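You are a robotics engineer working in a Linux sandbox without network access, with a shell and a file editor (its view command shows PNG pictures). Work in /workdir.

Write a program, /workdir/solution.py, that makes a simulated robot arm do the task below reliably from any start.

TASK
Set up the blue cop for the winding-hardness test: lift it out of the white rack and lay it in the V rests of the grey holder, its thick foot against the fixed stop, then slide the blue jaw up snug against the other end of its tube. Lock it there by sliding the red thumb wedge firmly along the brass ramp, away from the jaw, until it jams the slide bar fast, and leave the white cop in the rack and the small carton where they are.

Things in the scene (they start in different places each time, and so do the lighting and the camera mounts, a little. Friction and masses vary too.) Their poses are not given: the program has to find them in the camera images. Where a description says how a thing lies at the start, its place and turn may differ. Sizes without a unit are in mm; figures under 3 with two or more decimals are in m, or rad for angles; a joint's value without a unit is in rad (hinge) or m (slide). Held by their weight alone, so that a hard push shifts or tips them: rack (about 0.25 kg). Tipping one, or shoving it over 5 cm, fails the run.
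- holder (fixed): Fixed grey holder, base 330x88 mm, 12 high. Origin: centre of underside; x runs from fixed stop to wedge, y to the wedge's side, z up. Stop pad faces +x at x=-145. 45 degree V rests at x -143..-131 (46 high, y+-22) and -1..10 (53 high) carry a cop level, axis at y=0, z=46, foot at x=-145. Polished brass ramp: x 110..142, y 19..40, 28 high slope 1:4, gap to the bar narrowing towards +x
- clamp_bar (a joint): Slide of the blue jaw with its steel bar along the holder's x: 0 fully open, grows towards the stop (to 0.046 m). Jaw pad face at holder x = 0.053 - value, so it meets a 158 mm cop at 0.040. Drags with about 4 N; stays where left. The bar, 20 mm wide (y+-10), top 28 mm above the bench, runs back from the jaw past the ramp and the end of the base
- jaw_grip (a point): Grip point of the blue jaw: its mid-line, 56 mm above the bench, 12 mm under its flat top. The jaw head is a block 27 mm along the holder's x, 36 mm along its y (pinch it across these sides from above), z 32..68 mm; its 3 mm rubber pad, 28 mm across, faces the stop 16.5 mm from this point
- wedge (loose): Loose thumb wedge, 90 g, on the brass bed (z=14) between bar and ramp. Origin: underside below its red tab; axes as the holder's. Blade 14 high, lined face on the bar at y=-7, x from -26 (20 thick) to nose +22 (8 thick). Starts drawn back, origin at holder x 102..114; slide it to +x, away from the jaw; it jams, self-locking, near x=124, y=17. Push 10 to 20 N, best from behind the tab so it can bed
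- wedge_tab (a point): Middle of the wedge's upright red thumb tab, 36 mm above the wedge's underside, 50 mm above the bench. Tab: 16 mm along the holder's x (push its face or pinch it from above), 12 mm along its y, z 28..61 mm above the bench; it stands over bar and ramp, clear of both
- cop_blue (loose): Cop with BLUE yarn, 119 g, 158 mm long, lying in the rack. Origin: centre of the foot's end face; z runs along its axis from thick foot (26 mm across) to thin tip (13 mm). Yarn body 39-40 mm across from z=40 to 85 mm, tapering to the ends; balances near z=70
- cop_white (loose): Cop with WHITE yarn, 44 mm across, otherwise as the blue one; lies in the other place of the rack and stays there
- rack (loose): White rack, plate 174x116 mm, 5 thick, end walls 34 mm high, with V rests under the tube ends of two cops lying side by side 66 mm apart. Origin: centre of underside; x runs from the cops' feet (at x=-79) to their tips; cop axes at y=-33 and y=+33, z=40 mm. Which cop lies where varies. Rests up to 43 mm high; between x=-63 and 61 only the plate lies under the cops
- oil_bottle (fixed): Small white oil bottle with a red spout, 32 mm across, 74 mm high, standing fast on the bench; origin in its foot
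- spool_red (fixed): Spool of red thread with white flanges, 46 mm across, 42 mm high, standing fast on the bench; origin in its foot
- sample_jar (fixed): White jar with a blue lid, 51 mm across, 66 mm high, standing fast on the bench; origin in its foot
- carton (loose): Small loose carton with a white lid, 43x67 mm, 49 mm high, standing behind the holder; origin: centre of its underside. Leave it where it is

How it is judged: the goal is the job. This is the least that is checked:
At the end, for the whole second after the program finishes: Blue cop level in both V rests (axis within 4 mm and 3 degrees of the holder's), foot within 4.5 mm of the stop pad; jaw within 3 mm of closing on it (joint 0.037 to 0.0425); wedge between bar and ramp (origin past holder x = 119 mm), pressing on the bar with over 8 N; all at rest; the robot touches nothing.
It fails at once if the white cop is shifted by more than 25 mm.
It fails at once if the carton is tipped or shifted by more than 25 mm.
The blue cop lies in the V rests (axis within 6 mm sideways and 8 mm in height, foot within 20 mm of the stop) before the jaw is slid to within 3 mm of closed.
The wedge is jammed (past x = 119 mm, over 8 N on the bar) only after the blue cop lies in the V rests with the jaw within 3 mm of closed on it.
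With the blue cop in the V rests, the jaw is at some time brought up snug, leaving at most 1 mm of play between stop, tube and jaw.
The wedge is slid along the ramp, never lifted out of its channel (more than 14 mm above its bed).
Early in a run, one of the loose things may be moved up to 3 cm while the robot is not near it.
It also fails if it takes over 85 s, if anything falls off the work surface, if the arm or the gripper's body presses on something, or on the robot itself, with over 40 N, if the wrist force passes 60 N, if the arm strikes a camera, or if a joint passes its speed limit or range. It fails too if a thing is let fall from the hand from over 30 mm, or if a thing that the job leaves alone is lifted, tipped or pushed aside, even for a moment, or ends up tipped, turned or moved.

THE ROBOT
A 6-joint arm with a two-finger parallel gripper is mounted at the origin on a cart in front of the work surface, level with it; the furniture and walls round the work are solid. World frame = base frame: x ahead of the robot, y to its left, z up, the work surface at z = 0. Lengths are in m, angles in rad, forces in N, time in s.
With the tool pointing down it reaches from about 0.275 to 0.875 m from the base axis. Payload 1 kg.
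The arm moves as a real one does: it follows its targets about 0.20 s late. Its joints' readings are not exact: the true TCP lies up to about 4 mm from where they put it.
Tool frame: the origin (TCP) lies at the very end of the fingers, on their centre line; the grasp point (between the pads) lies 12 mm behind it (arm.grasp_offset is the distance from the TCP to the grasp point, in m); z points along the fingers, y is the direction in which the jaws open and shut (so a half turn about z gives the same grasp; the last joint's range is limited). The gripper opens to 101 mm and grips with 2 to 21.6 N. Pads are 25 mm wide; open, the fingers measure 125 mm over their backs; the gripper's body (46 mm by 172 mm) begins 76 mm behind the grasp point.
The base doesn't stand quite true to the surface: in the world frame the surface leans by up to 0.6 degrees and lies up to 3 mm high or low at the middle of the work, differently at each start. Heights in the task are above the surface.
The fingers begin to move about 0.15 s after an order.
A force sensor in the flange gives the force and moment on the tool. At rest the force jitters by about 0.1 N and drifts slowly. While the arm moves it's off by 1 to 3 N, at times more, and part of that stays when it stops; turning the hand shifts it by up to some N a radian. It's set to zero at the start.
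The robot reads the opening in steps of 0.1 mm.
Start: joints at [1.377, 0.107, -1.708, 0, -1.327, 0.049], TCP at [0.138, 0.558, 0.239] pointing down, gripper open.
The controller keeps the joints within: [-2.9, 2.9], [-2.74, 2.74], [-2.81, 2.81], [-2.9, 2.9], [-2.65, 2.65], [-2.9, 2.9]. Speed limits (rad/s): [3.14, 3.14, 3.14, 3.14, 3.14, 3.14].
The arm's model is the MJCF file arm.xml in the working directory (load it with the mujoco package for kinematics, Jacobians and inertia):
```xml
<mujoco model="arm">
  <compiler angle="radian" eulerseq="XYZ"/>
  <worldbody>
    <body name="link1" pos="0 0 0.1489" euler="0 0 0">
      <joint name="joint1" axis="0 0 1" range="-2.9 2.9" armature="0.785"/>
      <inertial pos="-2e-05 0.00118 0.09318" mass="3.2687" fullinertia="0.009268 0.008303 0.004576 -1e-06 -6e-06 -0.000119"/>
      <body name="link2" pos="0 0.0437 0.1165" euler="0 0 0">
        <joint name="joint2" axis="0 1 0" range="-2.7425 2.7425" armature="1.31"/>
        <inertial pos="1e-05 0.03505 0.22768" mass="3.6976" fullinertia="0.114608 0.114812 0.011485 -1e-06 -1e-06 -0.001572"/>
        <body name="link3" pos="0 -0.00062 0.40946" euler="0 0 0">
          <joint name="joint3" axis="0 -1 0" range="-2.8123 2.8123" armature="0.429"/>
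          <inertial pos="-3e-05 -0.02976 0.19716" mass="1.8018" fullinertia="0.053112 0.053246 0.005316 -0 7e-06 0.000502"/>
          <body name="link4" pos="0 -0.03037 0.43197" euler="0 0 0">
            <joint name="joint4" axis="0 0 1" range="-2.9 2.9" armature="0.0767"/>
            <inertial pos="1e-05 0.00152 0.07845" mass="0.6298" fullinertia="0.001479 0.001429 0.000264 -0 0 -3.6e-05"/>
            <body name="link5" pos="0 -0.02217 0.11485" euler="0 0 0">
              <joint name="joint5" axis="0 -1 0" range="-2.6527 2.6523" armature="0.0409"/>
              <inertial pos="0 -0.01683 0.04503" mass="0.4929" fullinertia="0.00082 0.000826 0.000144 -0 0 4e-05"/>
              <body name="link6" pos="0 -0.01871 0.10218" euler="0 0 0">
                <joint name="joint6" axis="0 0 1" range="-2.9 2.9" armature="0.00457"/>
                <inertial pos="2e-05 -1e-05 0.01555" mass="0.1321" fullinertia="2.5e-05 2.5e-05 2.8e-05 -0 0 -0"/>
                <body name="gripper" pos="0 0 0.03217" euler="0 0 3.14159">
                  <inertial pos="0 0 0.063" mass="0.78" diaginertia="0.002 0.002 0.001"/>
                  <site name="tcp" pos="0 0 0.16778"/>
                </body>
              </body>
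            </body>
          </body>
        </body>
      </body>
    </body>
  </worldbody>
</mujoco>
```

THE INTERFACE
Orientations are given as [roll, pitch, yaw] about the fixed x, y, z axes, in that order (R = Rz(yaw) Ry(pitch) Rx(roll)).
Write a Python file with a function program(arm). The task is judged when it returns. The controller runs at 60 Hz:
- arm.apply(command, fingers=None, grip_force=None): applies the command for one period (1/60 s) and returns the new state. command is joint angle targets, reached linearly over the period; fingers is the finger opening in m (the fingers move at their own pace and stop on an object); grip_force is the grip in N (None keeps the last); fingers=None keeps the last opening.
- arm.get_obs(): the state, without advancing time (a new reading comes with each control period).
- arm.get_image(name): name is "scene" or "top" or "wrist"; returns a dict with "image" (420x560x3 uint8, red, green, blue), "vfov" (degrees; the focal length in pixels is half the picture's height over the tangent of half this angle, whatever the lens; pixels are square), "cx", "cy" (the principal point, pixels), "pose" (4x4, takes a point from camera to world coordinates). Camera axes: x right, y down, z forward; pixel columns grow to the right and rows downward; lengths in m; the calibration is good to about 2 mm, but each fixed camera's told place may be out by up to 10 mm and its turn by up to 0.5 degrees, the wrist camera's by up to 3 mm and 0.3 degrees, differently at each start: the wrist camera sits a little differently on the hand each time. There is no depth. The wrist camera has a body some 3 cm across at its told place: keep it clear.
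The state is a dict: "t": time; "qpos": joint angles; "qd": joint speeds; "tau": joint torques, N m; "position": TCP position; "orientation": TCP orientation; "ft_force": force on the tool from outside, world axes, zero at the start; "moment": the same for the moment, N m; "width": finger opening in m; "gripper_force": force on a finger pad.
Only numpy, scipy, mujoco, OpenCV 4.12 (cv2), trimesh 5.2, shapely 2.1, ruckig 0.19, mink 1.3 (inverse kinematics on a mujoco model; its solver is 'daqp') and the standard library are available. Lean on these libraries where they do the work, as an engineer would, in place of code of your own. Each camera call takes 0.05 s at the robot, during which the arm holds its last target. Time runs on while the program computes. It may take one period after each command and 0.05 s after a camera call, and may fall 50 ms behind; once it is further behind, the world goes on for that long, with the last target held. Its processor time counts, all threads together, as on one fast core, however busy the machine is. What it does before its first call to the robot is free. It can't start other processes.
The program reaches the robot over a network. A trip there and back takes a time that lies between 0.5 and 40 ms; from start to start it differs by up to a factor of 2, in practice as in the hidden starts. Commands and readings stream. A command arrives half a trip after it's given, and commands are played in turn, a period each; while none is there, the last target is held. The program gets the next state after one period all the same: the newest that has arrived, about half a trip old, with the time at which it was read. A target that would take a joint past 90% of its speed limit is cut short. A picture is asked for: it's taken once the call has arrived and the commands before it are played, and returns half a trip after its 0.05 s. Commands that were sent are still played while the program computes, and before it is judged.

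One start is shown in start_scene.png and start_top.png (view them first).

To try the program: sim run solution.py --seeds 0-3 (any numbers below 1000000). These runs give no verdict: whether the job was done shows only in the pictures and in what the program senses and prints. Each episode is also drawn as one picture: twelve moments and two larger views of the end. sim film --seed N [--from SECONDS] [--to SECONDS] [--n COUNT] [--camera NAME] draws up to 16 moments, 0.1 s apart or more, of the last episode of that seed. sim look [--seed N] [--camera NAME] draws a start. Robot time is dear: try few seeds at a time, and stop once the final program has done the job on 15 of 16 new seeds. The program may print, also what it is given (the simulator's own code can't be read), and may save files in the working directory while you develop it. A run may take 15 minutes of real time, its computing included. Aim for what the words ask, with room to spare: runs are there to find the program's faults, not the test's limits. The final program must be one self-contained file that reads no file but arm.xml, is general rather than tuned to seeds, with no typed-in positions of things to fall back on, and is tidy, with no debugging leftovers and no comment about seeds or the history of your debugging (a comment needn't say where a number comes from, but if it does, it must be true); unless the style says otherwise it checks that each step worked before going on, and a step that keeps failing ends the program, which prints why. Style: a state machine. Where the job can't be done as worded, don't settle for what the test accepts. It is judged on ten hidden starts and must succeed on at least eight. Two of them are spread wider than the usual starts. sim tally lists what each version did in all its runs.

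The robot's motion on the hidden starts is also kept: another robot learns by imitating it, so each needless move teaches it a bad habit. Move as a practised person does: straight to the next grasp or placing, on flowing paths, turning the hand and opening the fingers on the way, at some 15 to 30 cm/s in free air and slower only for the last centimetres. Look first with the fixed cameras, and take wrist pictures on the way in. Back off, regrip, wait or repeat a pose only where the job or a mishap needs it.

View /workdir/start_scene.png

View /workdir/start_top.png

```bash
cd /workdir; ls -la; cat arm.xml; sim --help; nproc; python3 -V; pip list 2>/dev/null
```

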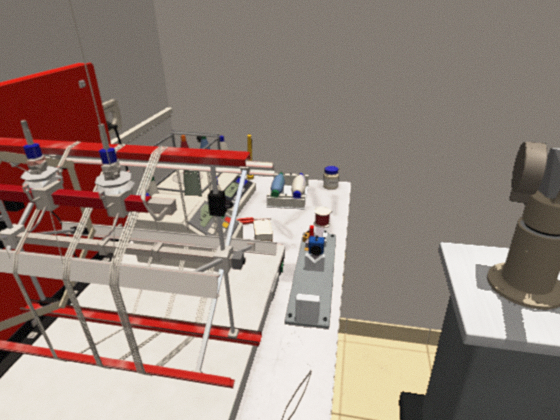

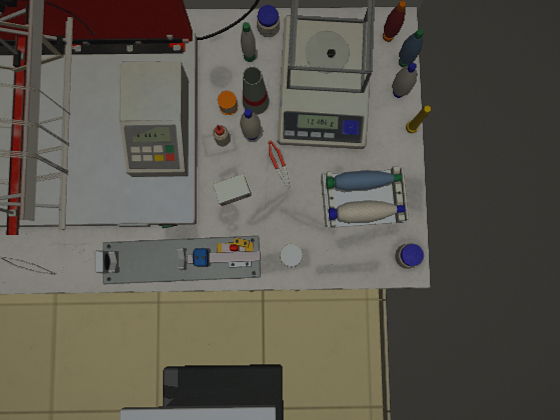

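```text
total 688
drwxr-xr-x  3 agent agent   4096 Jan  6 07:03 .
drwxr-xr-x 23 root  root    4096 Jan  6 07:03 ..
-rw-r--r--  1 agent agent   2086 Jan  1  1970 arm.xml
drwxr-xr-x  2 agent agent   4096 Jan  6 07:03 pics
-rw-r--r--  1 agent agent 407033 Jan  1  1970 start_scene.png
-rw-r--r--  1 agent agent 274981 Jan  1  1970 start_top.png
<mujoco model="arm">
  <compiler angle="radian" eulerseq="XYZ"/>
  <worldbody>
    <body name="link1" pos="0 0 0.1489" euler="0 0 0">
      <joint name="joint1" axis="0 0 1" range="-2.9 2.9" armature="0.785"/>
      <inertial pos="-2e-05 0.00118 0.09318" mass="3.2687" fullinertia="0.009268 0.008303 0.004576 -1e-06 -6e-06 -0.000119"/>
      <body name="link2" pos="0 0.0437 0.1165" euler="0 0 0">
        <joint name="joint2" axis="0 1 0" range="-2.7425 2.7425" armature="1.31"/>
        <inertial pos="1e-05 0.03505 0.22768" mass="3.6976" fullinertia="0.114608 0.114812 0.011485 -1e-06 -1e-06 -0.001572"/>
        <body name="link3" pos="0 -0.00062 0.40946" euler="0 0 0">
          <joint name="joint3" axis="0 -1 0" range="-2.8123 2.8123" armature="0.429"/>
          <inertial pos="-3e-05 -0.02976 0.19716" mass="1.8018" fullinertia="0.053112 0.053246 0.005316 -0 7e-06 0.000502"/>
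          <body name="link4" pos="0 -0.03037 0.43197" euler="0 0 0">
            <joint name="joint4" axis="0 0 1" range="-2.9 2.9" armature="0.0767"/>
            <inertial pos="1e-05 0.00152 0.07845" mass="0.6298" fullinertia="0.001479 0.001429 0.000264 -0 0 -3.6e-05"/>
            <body name="link5" pos="0 -0.02217 0.11485" euler="0 0 0">
              <joint name="joint5" axis="0 -1 0" range="-2.6527 2.6523" armature="0.0409"/>
              <inertial pos="0 -0.01683 0.04503" mass="0.4929" fullinertia="0.00082 0.000826 0.000144 -0 0 4e-05"/>
              <body name="link6" pos="0 -0.01871 0.10218" euler="0 0 0">
                <joint name="joint6" axis="0 0 1" range="-2.9 2.9" armature="0.00457"/>
                <inertial pos="2e-05 -1e-05 0.01555" mass="0.1321" fullinertia="2.5e-05 2.5e-05 2.8e-05 -0 0 -0"/>
                <body name="gripper" pos="0 0 0.03217" euler="0 0 3.14159">
                  <inertial pos="0 0 0.063" mass="0.78" diaginertia="0.002 0.002 0.001"/>
                  <site name="tcp" pos="0 0 0.16778"/>
                </body>
              </body>
            </body>
          </body>
        </body>
      </body>
    </body>
  </worldbody>
</mujoco>usage: sim [-h] {run,look,film,tally} ...

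positional arguments:
  {run,look,film,tally}

options:
  -h, --help            show this help message and exit
4
Python 3.13.15
```

```bash
cd /workdir; for c in run look film tally; do sim $c --help; done; ls pics; python3 -c "
import cv2
for n in ['scene','top']:
    im=cv2.imread(f'start_{n}.png'); print(im.shape)
"; python3 -c "import matplotlib; print(matplotlib.__version__)"
```

```bash
cd /workdir; mkdir -p dev; python3 -c "
import cv2
im=cv2.imread('start_top.png')
cv2.imwrite('dev/a.png',cv2.resize(im[140:300,80:440],None,fx=4,fy=4,interpolation=cv2.INTER_CUBIC))
im=cv2.imread('start_scene.png')
cv2.imwrite('dev/b.png',cv2.resize(im[150:340,220:380],None,fx=5,fy=5,interpolation=cv2.INTER_CUBIC))
"
```

```text
usage: sim run [-h] [--seeds SEEDS] [--film] program

positional arguments:
  program

options:
  -h, --help     show this help message and exit
  --seeds SEEDS
  --film
usage: sim look [-h] [--seed SEED] [--camera CAMERA]

options:
  -h, --help       show this help message and exit
  --seed SEED
  --camera CAMERA
usage: sim film [-h] [--seed SEED] [--from START] [--to STOP] [--n N]
                [--camera CAMERA]

options:
  -h, --help       show this help message and exit
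  --seed SEED
  --from START
  --to STOP
  --n N
  --camera CAMERA
usage: sim tally [-h] [program]

positional arguments:
  program

options:
  -h, --help  show this help message and exit
(420, 560, 3)
(420, 560, 3)
Traceback (most recent call last):
  File "<string>", line 1, in <module>
    import matplotlib; print(matplotlib.__version__)
    ^^^^^^^^^^^^^^^^^
ModuleNotFoundError: No module named 'matplotlib'
```

View /workdir/dev/a.png

View /workdir/dev/b.png

```bash
cd /workdir; for s in 1 2 3; do sim look --seed $s; done; sim look --seed 1 --camera wrist; ls pics
```

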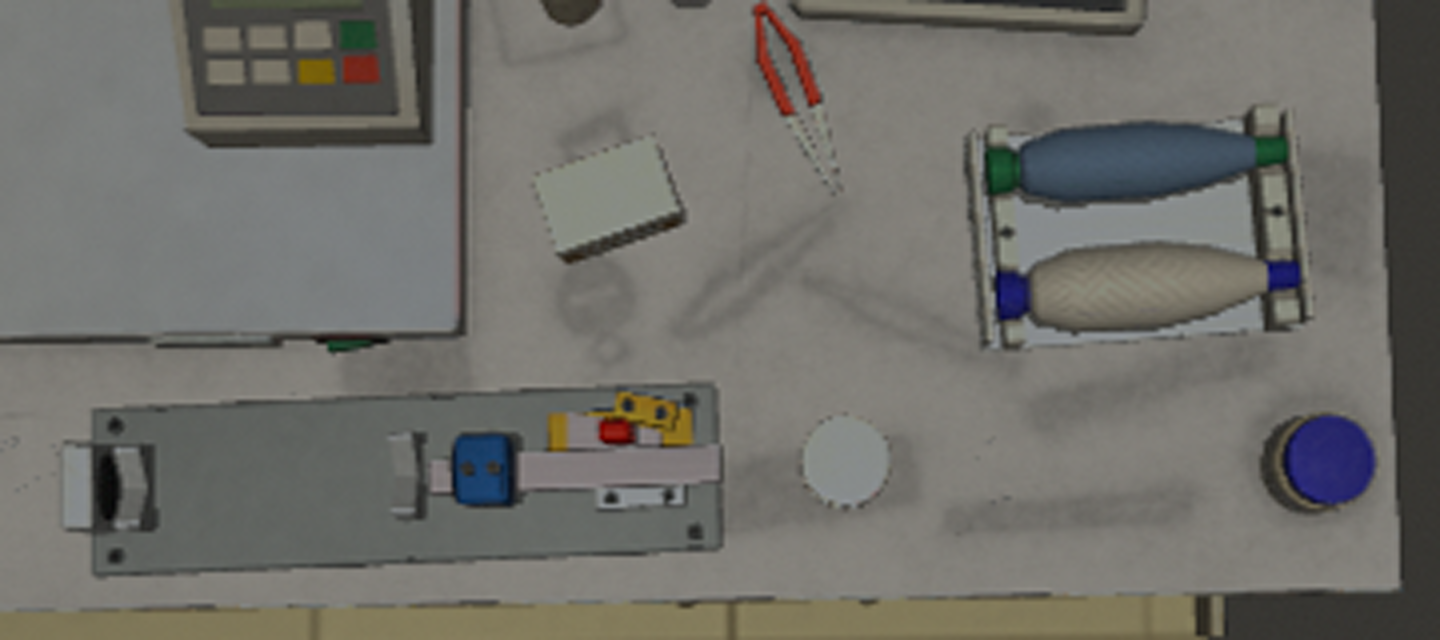

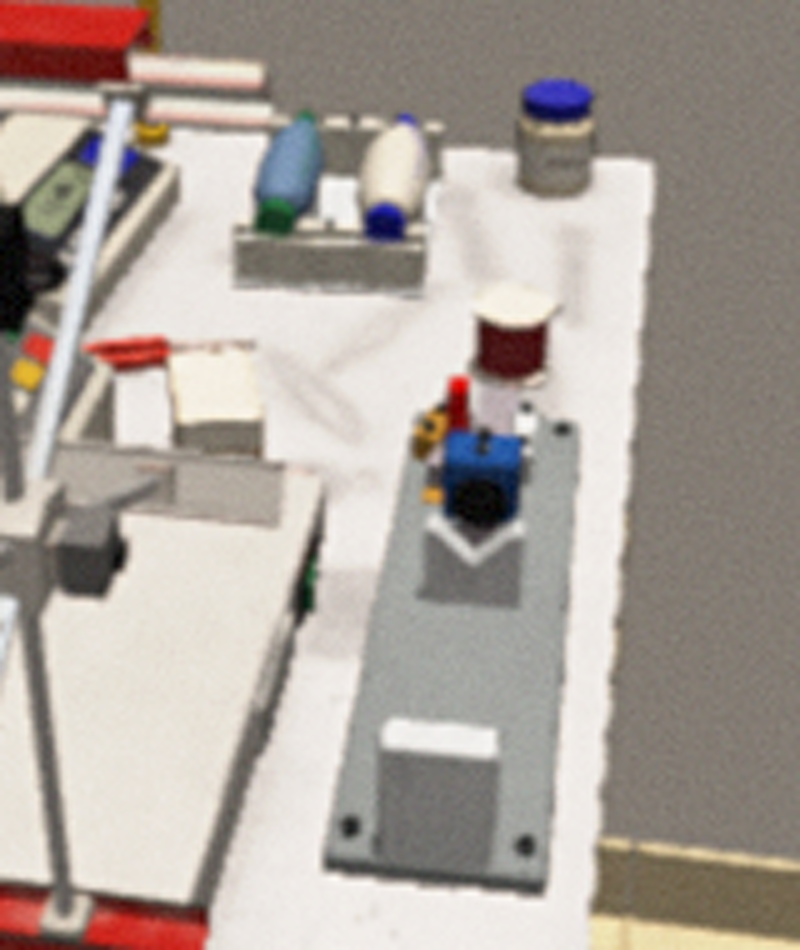

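```text
picture: /workdir/pics/look_1.png
picture: /workdir/pics/look_2.png
picture: /workdir/pics/look_3.png
picture: /workdir/pics/look_4.png
look_1.png
look_2.png
look_3.png
look_4.png
```

View /workdir/pics/look_1.png

View /workdir/pics/look_2.png

View /workdir/pics/look_4.png

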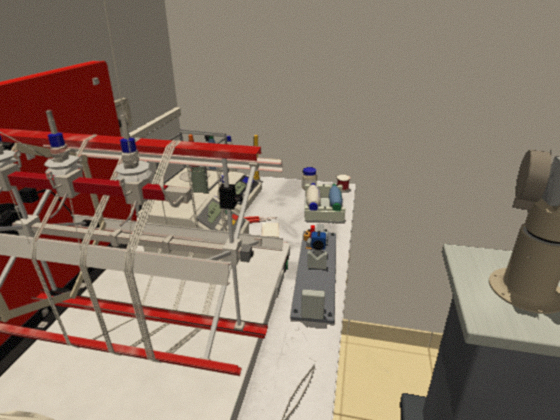

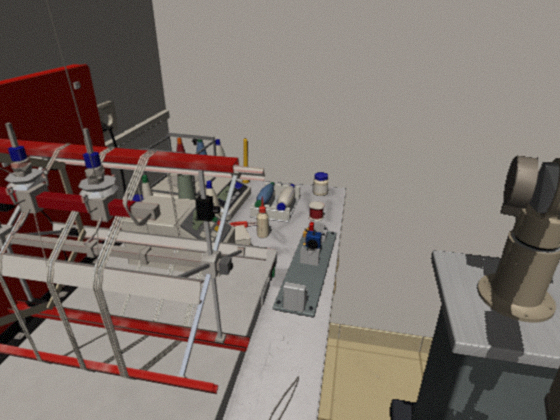

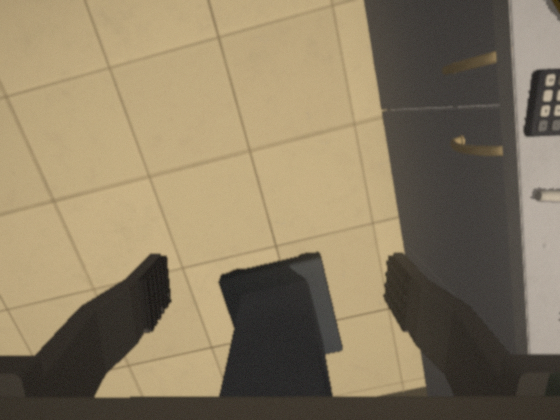

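```bash
cd /workdir; cat > dev/grab.py <<'E'
import numpy as np, pickle, time, os
def program(arm):
    o=arm.get_obs(); d={'obs':o}
    for n in ['top','scene','wrist']:
        d[n]=arm.get_image(n)
        print(n,{k:(np.round(v,4).tolist()) for k,v in d[n].items() if k!='image'})
    print(o, arm.grasp_offset, [a for a in dir(arm) if not a.startswith('_')])
    pickle.dump(d,open(f'/workdir/dev/g_{time.time():.3f}_{os.getpid()}.pkl','wb'))
E
time sim run dev/grab.py --seeds 0-3; ls dev pics
```

```bash
cd /workdir; for s in $(seq 1 12); do p=$(sim look --seed $s --camera top | awk '{print $2}'); cp $p dev/top_$s.png; done; python3 -c "
import cv2,numpy as np
ims=[cv2.resize(cv2.imread(f'dev/top_{s}.png')[110:320,60:460],None,fx=1.5,fy=1.5,interpolation=cv2.INTER_CUBIC) for s in range(1,13)]
cv2.imwrite('dev/a.png',np.vstack([np.hstack(ims[i:i+3]) for i in range(0,12,3)]))"
```

```text
seed 0: ran (1.47 s)
  peaks (forces smoothed over 0.04 s; joint_speed as a share of its limit): {'wrist_N': 0.15, 'joint_speed': 0.0}
  printed:
    top {'vfov': 36.1709, 'cx': 280.2055, 'cy': 201.6606, 'pose': [[-0.0002, -0.9905, 0.1375, 0.3977], [-1.0, 0.0007, 0.0038, -0.1604], [-0.0038, -0.1375, -0.9905, 1.3707], [0.0, 0.0, 0.0, 1.0]]}
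    scene {'vfov': 55.7867, 'cx': 278.8104, 'cy': 207.3472, 'pose': [[-0.9861, -0.0602, 0.1551, 0.373], [-0.1651, 0.4668, -0.8688, 0.7537], [-0.0201, -0.8823, -0.4703, 0.5714], [0.0, 0.0, 0.0, 1.0]]}
    wrist {'vfov': 63.3239, 'cx': 282.4059, 'cy': 213.8465, 'pose': [[0.9703, -0.2328, -0.0654, 0.1549], [-0.2418, -0.9367, -0.2534, 0.6251], [-0.0023, 0.2617, -0.9652, 0.3861], [0.0, 0.0, 0.0, 1.0]]}
    {'t': 0.0, 'qpos': array([ 1.37690193,  0.10683399, -1.70776538,  0.0025771 , -1.32756081,
            0.04899422]), 'qd': array([ 1.97026559e-03, -9.38534941e-04,  8.96009168e-05,  6.03534576e-05,
           -2.30694460e-04, -2.83214170e-04]), 'tau': array([-5.88791254e-02, -1.74625788e+01,  1.45878345e+01, -5.78423820e-01,
           -5.59593655e-02,  2.24577132e-03]), 'position': array([0.13752162, 0.55807294, 0.23829471]), 'orientation': array([-3.13912259e+00,  6.90107347e-04,  1.32728717e+00]), 'ft_force': array([0., 0., 0.]), 'moment': array([-8.12786599e-05, -1.14361671e-03,  6.91785642e-04]), 'gripper_force': 0.0, 'width': 0.100716} 0.0115 ['Unreachable', 'apply', 'get_image', 'get_obs', 'grasp_offset']
seed 1: ran (1.47 s)
  peaks (forces smoothed over 0.04 s; joint_speed as a share of its limit): {'wrist_N': 0.52, 'joint_speed': 0.01}
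  printed:
    top {'vfov': 36.1709, 'cx': 280.2055, 'cy': 201.6606, 'pose': [[-0.019, -0.9942, 0.1054, 0.4036], [-0.9998, 0.0187, -0.0045, -0.1612], [0.0025, -0.1055, -0.9944, 1.3615], [0.0, 0.0, 0.0, 1.0]]}
    scene {'vfov': 55.7867, 'cx': 278.8104, 'cy': 207.3472, 'pose': [[-0.978, -0.1024, 0.1819, 0.3955], [-0.2087, 0.4634, -0.8612, 0.7767], [0.0039, -0.8802, -0.4746, 0.5632], [0.0, 0.0, 0.0, 1.0]]}
    wrist {'vfov': 63.3239, 'cx': 282.4059, 'cy': 213.8465, 'pose': [[0.9703, -0.2314, -0.07, 0.1542], [-0.2417, -0.9302, -0.2763, 0.622], [-0.0012, 0.2851, -0.9585, 0.371], [0.0, 0.0, 0.0, 1.0]]}
    {'t': 0.0, 'qpos': array([ 1.37701943,  0.11634933, -1.72195349,  0.00264914, -1.32725409,
            0.04900821]), 'qd': array([-0.00046395,  0.0143721 , -0.02029304,  0.00481359, -0.00134048,
            0.00092676]), 'tau': array([-1.35463652e-01, -1.64230533e+01,  1.35974604e+01, -6.16526096e-01,
           -8.47032608e-02,  4.83110442e-03]), 'position': array([0.13618811, 0.55173734, 0.22540543]), 'orientation': array([-3.14021431,  0.0240615 ,  1.32735818]), 'ft_force': array([0., 0., 0.]), 'moment': array([0.01325517, 0.00883627, 0.00499469]), 'gripper_force': 0.0, 'width': 0.100716} 0.0115 ['Unreachable', 'apply', 'get_image', 'get_obs', 'grasp_offset']
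seed 2: ran (1.48 s)
  peaks (forces smoothed over 0.04 s; joint_speed as a share of its limit): {'wrist_N': 0.37, 'joint_speed': 0.0}
  printed:
    top {'vfov': 36.1709, 'cx': 280.2055, 'cy': 201.6606, 'pose': [[-0.0298, -0.99, 0.1376, 0.3797], [-0.9994, 0.0316, 0.0106, -0.181], [-0.0148, -0.1372, -0.9904, 1.3927], [0.0, 0.0, 0.0, 1.0]]}
    scene {'vfov': 55.7867, 'cx': 278.8104, 'cy': 207.3472, 'pose': [[-0.9799, -0.0962, 0.1746, 0.366], [-0.1994, 0.4725, -0.8585, 0.7558], [0.0001, -0.8761, -0.4822, 0.5737], [0.0, 0.0, 0.0, 1.0]]}
    wrist {'vfov': 63.3239, 'cx': 282.4059, 'cy': 213.8465, 'pose': [[0.9703, -0.2323, -0.0673, 0.1551], [-0.2419, -0.9339, -0.2632, 0.6261], [-0.0018, 0.2717, -0.9624, 0.3794], [0.0, 0.0, 0.0, 1.0]]}
    {'t': 0.0, 'qpos': array([ 1.37691145,  0.11632172, -1.70748901,  0.00252609, -1.32756968,
            0.04901318]), 'qd': array([ 0.00045989,  0.00098203, -0.00374441,  0.00230935, -0.00308348,
           -0.00094795]), 'tau': array([ 2.82241838e-02, -1.66035060e+01,  1.42603527e+01, -5.81713606e-01,
           -5.67942134e-02, -4.45684747e-03]), 'position': array([0.13749943, 0.55791064, 0.23299646]), 'orientation': array([-3.13962939,  0.00989657,  1.32728761]), 'ft_force': array([0., 0., 0.]), 'moment': array([-0.00020348,  0.00192569,  0.00145215]), 'gripper_force': 0.0, 'width': 0.100716} 0.0115 ['Unreachable', 'apply', 'get_image', 'get_obs', 'grasp_offset']
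seed 3: ran (1.47 s)
  peaks (forces smoothed over 0.04 s; joint_speed as a share of its limit): {'wrist_N': 0.35, 'joint_speed': 0.0}
  printed:
    top {'vfov': 36.1709, 'cx': 280.2055, 'cy': 201.6606, 'pose': [[-0.0122, -0.9913, 0.1307, 0.3831], [-0.9999, 0.0128, 0.0033, -0.1755], [-0.0049, -0.1307, -0.9914, 1.3836], [0.0, 0.0, 0.0, 1.0]]}
    scene {'vfov': 55.7867, 'cx': 278.8104, 'cy': 207.3472, 'pose': [[-0.9787, -0.103, 0.1778, 0.3721], [-0.2053, 0.4552, -0.8664, 0.7707], [0.0083, -0.8844, -0.4666, 0.5712], [0.0, 0.0, 0.0, 1.0]]}
    wrist {'vfov': 63.3239, 'cx': 282.4059, 'cy': 213.8465, 'pose': [[0.9703, -0.2324, -0.0673, 0.1552], [-0.2419, -0.9339, -0.2632, 0.6261], [-0.0017, 0.2717, -0.9624, 0.3794], [0.0, 0.0, 0.0, 1.0]]}
    {'t': 0.0, 'qpos': array([ 1.37681816,  0.11629415, -1.7074966 ,  0.00244461, -1.32758191,
            0.04900497]), 'qd': array([ 0.00013358,  0.00221205, -0.00352508,  0.00310716, -0.00537126,
           -0.00098499]), 'tau': array([ 1.61771961e-01, -1.65663715e+01,  1.42748050e+01, -5.51090745e-01,
           -4.99842892e-02, -1.15156391e-03]), 'position': array([0.13757391, 0.55788799, 0.23301149]), 'orientation': array([-3.13970772,  0.00988491,  1.32722218]), 'ft_force': array([0., 0., 0.]), 'moment': array([-0.01043506,  0.00163442,  0.00795491]), 'gripper_force': 0.0, 'width': 0.100716} 0.0115 ['Unreachable', 'apply', 'get_image', 'get_obs', 'grasp_offset']
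4 run
dev:
a.png
b.png
g_1799219099.850_1045.pkl
g_1799219099.893_1042.pkl
g_1799219099.977_1041.pkl
g_1799219101.244_1040.pkl
grab.py

pics:
look_1.png
look_2.png
look_3.png
look_4.png

real	0m10.657s
user	0m0.030s
sys	0m0.015s
```

View /workdir/dev/a.png

```bash
cd /workdir; ls -laR dev | head -50; ls pics; sim tally
```

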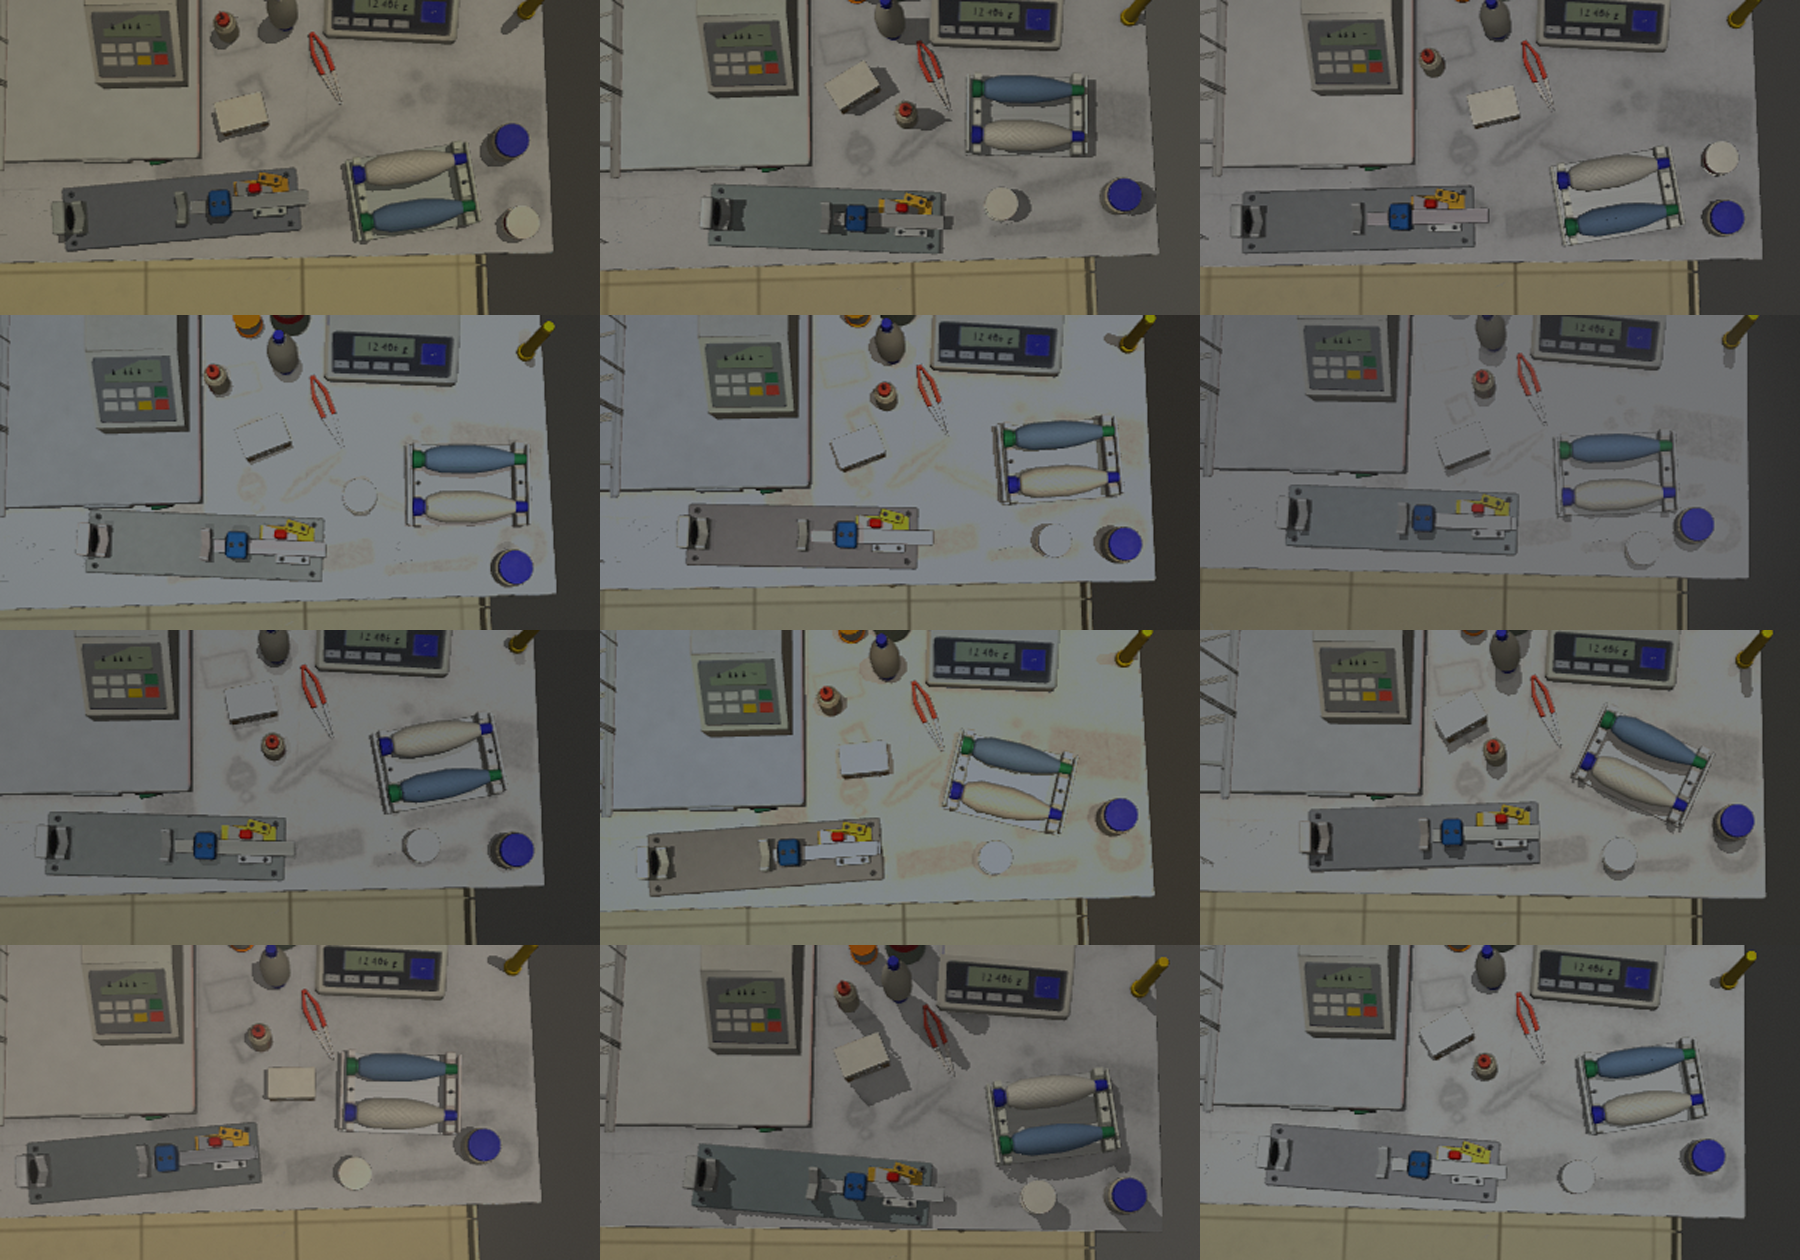

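```text
dev:
total 15004
drwxr-xr-x 2 agent agent    4096 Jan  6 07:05 .
drwxr-xr-x 4 agent agent    4096 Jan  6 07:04 ..
-rw-r--r-- 1 agent agent 2682769 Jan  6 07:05 a.png
-rw-r--r-- 1 agent agent  852238 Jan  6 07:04 b.png
-rw-r--r-- 1 agent agent 2118327 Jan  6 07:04 g_1799219099.850_1045.pkl
-rw-r--r-- 1 agent agent 2118327 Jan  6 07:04 g_1799219099.893_1042.pkl
-rw-r--r-- 1 agent agent 2118327 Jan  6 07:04 g_1799219099.977_1041.pkl
-rw-r--r-- 1 agent agent 2118327 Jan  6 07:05 g_1799219101.244_1040.pkl
-rw-r--r-- 1 agent agent     403 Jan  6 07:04 grab.py
-rw-r--r-- 1 agent agent  273654 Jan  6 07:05 top_1.png
-rw-r--r-- 1 agent agent  269271 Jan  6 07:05 top_10.png
-rw-r--r-- 1 agent agent  276085 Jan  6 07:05 top_11.png
-rw-r--r-- 1 agent agent  281347 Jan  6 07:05 top_12.png
-rw-r--r-- 1 agent agent  272061 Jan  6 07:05 top_2.png
-rw-r--r-- 1 agent agent  275578 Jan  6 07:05 top_3.png
-rw-r--r-- 1 agent agent  272627 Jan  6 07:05 top_4.png
-rw-r--r-- 1 agent agent  279053 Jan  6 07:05 top_5.png
-rw-r--r-- 1 agent agent  269243 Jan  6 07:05 top_6.png
-rw-r--r-- 1 agent agent  278024 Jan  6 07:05 top_7.png
-rw-r--r-- 1 agent agent  278430 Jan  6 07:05 top_8.png
-rw-r--r-- 1 agent agent  280957 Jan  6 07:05 top_9.png
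look_1.png
look_10.png
look_11.png
look_12.png
look_13.png
look_14.png
look_15.png
look_16.png
look_2.png
look_3.png
look_4.png
look_5.png
look_6.png
look_7.png
look_8.png
look_9.png
version 1, dev/grab.py: 4 runs, on seeds 0-3; peak wrist force 0 N, highest fall 0 mm, largest shift of a thing to be left alone 0 mm
The program as it stands hasn't run.
```

```bash
cd /workdir; cat > dev/c1.py <<'E'
import pickle,glob,numpy as np,cv2
from scipy.spatial.transform import Rotation as Ro
np.set_printoptions(precision=4,suppress=True)
ims=[]
for f in sorted(glob.glob('dev/g_*.pkl')):
    d=pickle.load(open(f,'rb')); o=d['obs']
    T=np.eye(4);T[:3,:3]=Ro.from_euler('xyz',o['orientation']).as_matrix();T[:3,3]=o['position']
    print(np.linalg.inv(T)@d['wrist']['pose'], d['wrist'].keys())
    ims.append(cv2.resize(d['wrist']['image'][230:360,100:460,::-1],None,fx=4,fy=3,interpolation=cv2.INTER_CUBIC))
cv2.imwrite('dev/a.png',(np.vstack(ims)/255.)**0.6*255)
ims=[cv2.resize(cv2.imread(f'dev/top_{s}.png')[200:300,70:290],None,fx=4,fy=4,interpolation=cv2.INTER_CUBIC) for s in (1,2,4,6,8,11)]
cv2.imwrite('dev/b.png',np.vstack([np.hstack(ims[i:i+2]) for i in range(0,6,2)]))
E
python3 dev/c1.py
```

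View /workdir/dev/a.png

View /workdir/dev/b.png

```text
[[-0.0008 -0.965  -0.2622  0.069 ]
 [ 1.     -0.0008 -0.      0.0003]
 [-0.0002 -0.2622  0.965  -0.1471]
 [ 0.      0.      0.      1.    ]] dict_keys(['image', 'vfov', 'cx', 'cy', 'pose'])
[[-0.0007 -0.9651 -0.2619  0.069 ]
 [ 1.     -0.0007 -0.      0.0003]
 [-0.0002 -0.2619  0.9651 -0.1473]
 [ 0.      0.      0.      1.    ]] dict_keys(['image', 'vfov', 'cx', 'cy', 'pose'])
[[-0.0007 -0.965  -0.2621  0.069 ]
 [ 1.     -0.0008 -0.      0.0003]
 [-0.0002 -0.2621  0.965  -0.1471]
 [ 0.      0.      0.      1.    ]] dict_keys(['image', 'vfov', 'cx', 'cy', 'pose'])
[[-0.0007 -0.9653 -0.261   0.0691]
 [ 1.     -0.0007  0.      0.0003]
 [-0.0002 -0.261   0.9653 -0.1478]
 [ 0.      0.      0.      1.    ]] dict_keys(['image', 'vfov', 'cx', 'cy', 'pose'])
[ WARN:0@0.673] global loadsave.cpp:1063 imwrite_ Unsupported depth image for selected encoder is fallbacked to CV_8U.
```

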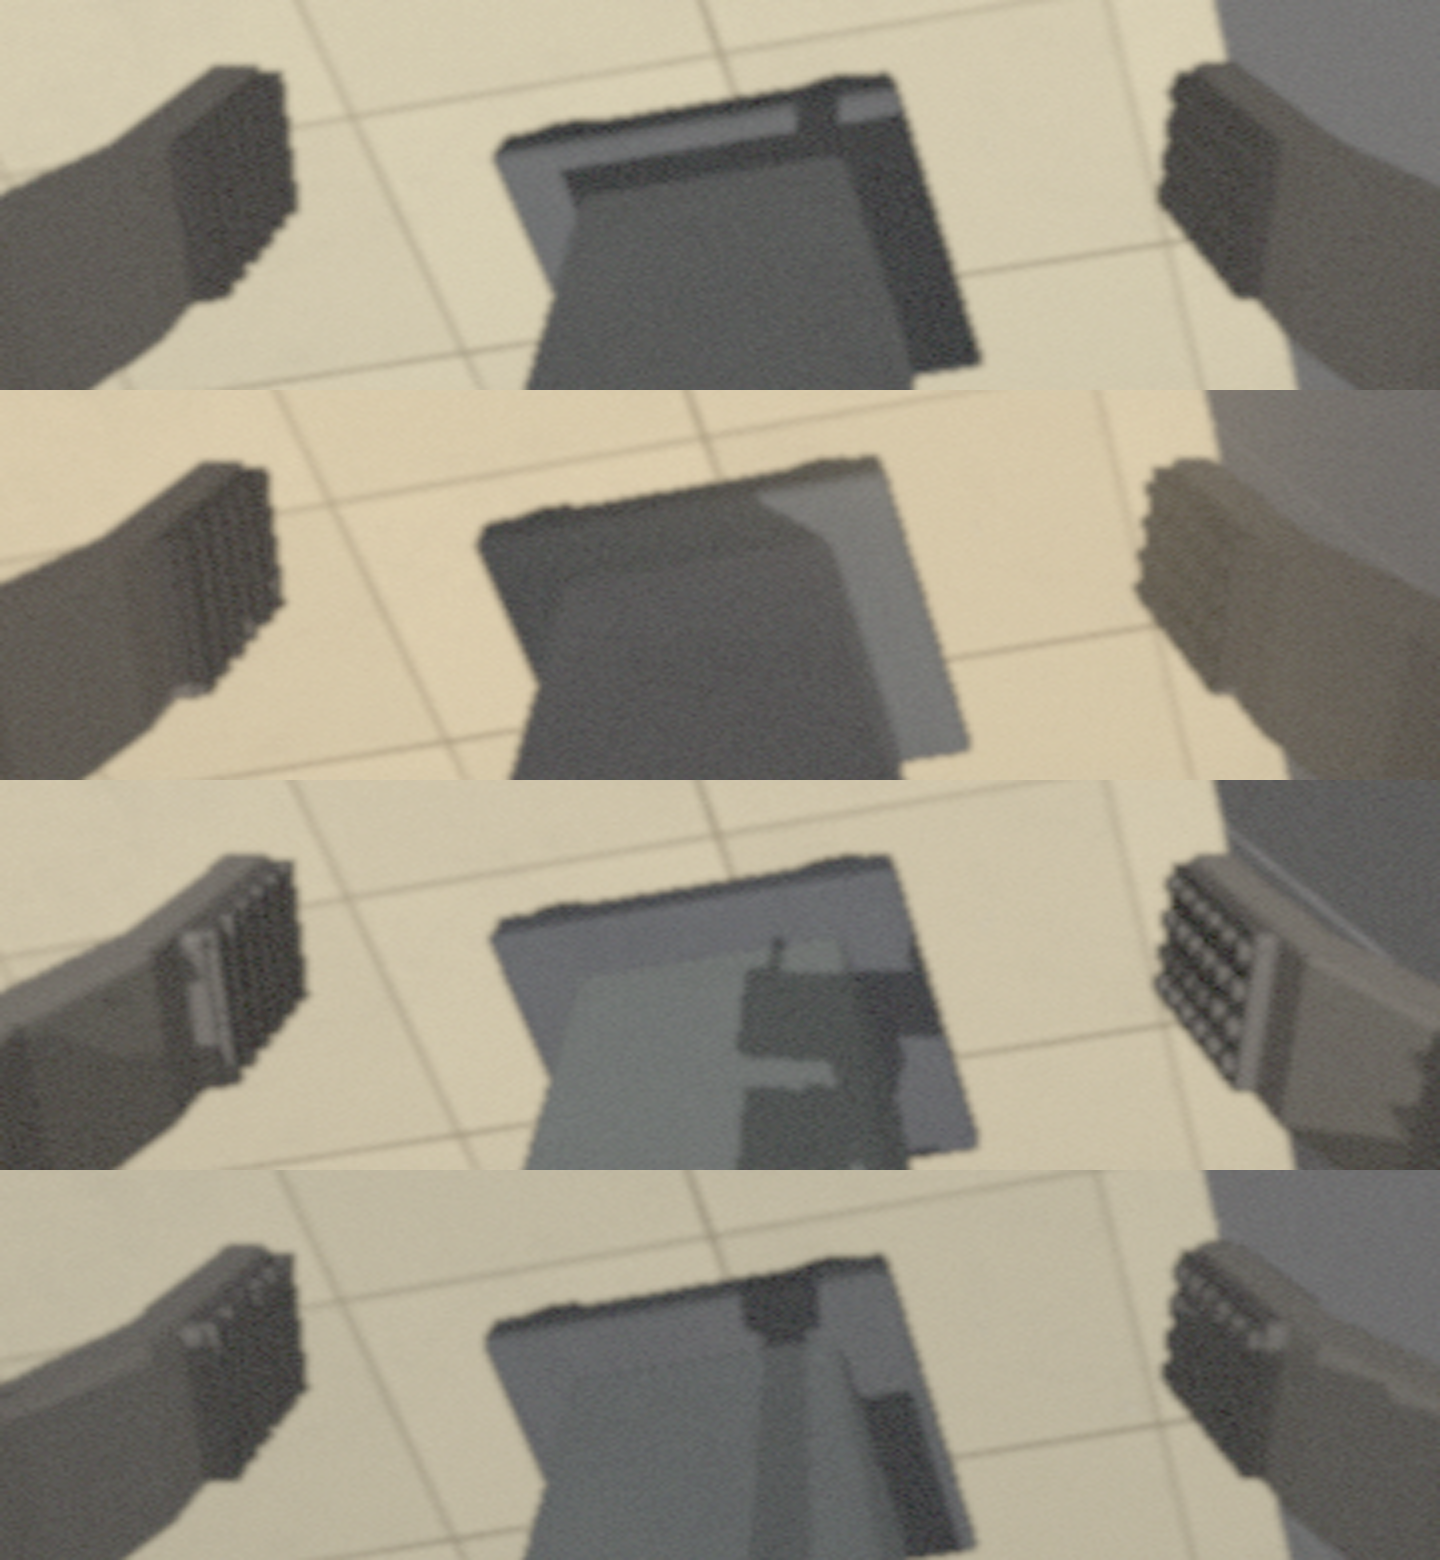

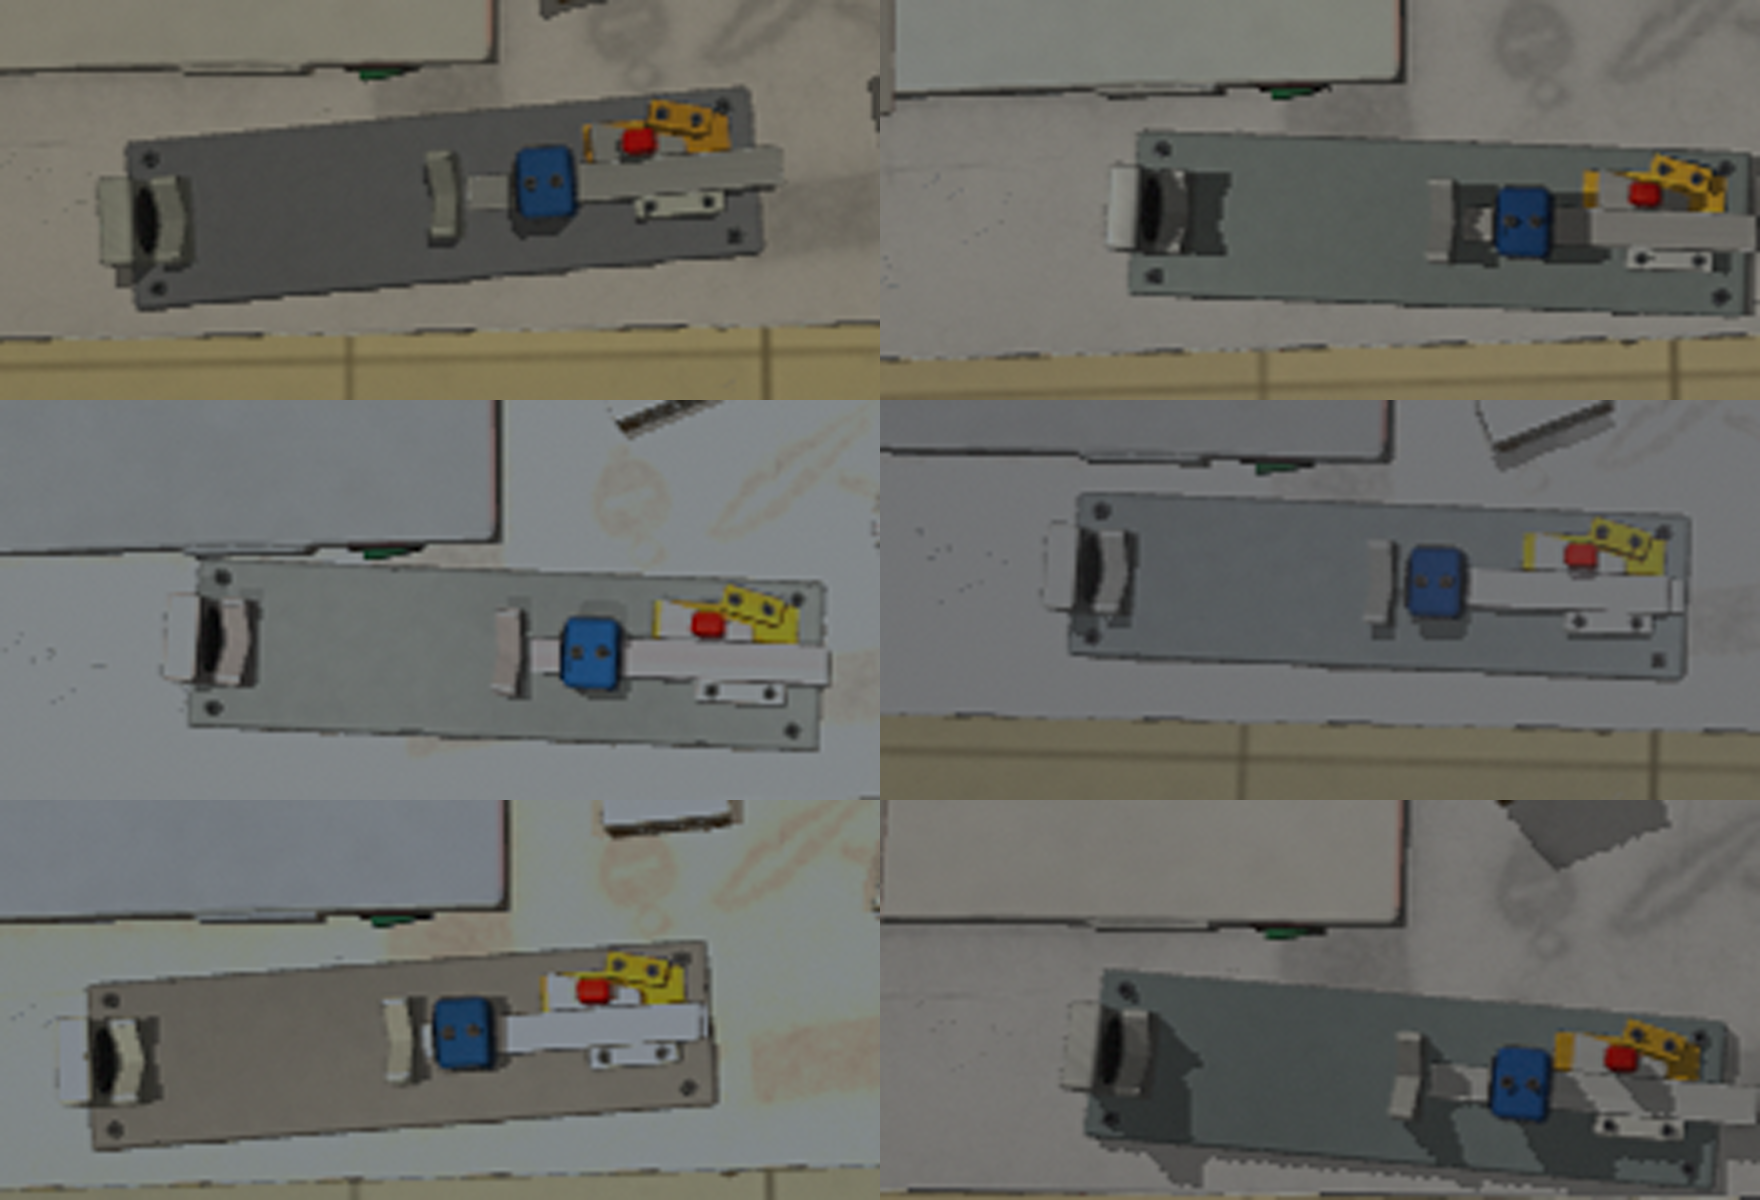

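```bash
cd /workdir; for s in $(seq 13 36); do p=$(sim look --seed $s --camera top | awk '{print $2}'); mv $p dev/top_$s.png; done; cat > dev/c2.py <<'E'
import cv2,numpy as np
out=[]
for s in range(1,37):
    im=cv2.imread(f'dev/top_{s}.png')
    f=im.astype(np.float32)+4
    g=f.mean(2); ch=f/g[...,None]
    neutral=(np.abs(ch-1).max(2)<0.15)&(g>70)
    wb=np.median(ch[100:290,150:430][neutral[100:290,150:430]],0)
    n=np.clip(f/wb,0,255).astype(np.uint8)
    h=cv2.cvtColor(n,cv2.COLOR_BGR2HSV)
    H,S,V=h[...,0],h[...,1],h[...,2]
    o=(im*0.8).astype(np.uint8)
    o[(H>95)&(H<118)&(S>45)]=(255,200,100)
    o[(H>98)&(H<116)&(S>140)]=(255,0,0)
    o[(H>55)&(H<90)&(S>100)]=(0,255,0)
    o[((H>172)|(H<6))&(S>150)]=(0,0,255)
    out.append(o[110:320,70:450])
    print(s,wb.round(2),end=';')
cv2.imwrite('dev/a.png',np.vstack([np.hstack(out[i:i+5]) for i in range(0,35,5)]))
E
python3 dev/c2.py
```

View /workdir/dev/a.png

```text
1 [0.92 1.02 1.06];2 [0.96 1.01 1.03];3 [0.99 1.   1.01];4 [1.02 1.01 0.97];5 [1.02 1.   0.97];6 [1.01 1.   0.99];7 [0.99 1.01 1.  ];8 [0.99 1.02 0.98];9 [0.98 1.01 1.  ];10 [0.95 1.01 1.04];11 [0.98 1.01 1.02];12 [0.99 1.01 1.  ];13 [0.99 1.01 1.  ];14 [0.96 1.01 1.04];15 [1.01 1.01 0.98];16 [1.   1.01 0.98];17 [0.91 1.02 1.07];18 [0.95 1.01 1.04];19 [0.97 1.01 1.02];20 [0.97 1.01 1.02];21 [0.99 1.   1.  ];22 [1.   1.   0.98];23 [0.93 1.01 1.06];24 [1.01 1.   0.99];25 [0.96 1.01 1.03];26 [1.01 1.01 0.99];27 [0.98 1.01 1.01];28 [1.01 1.   0.99];29 [0.95 1.01 1.04];30 [1. 1. 1.];31 [0.97 1.02 1.01];32 [1.02 1.01 0.98];33 [1.01 1.01 0.99];34 [0.96 1.02 1.01];35 [0.96 1.02 1.03];36 [0.98 1.02 0.99];
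```

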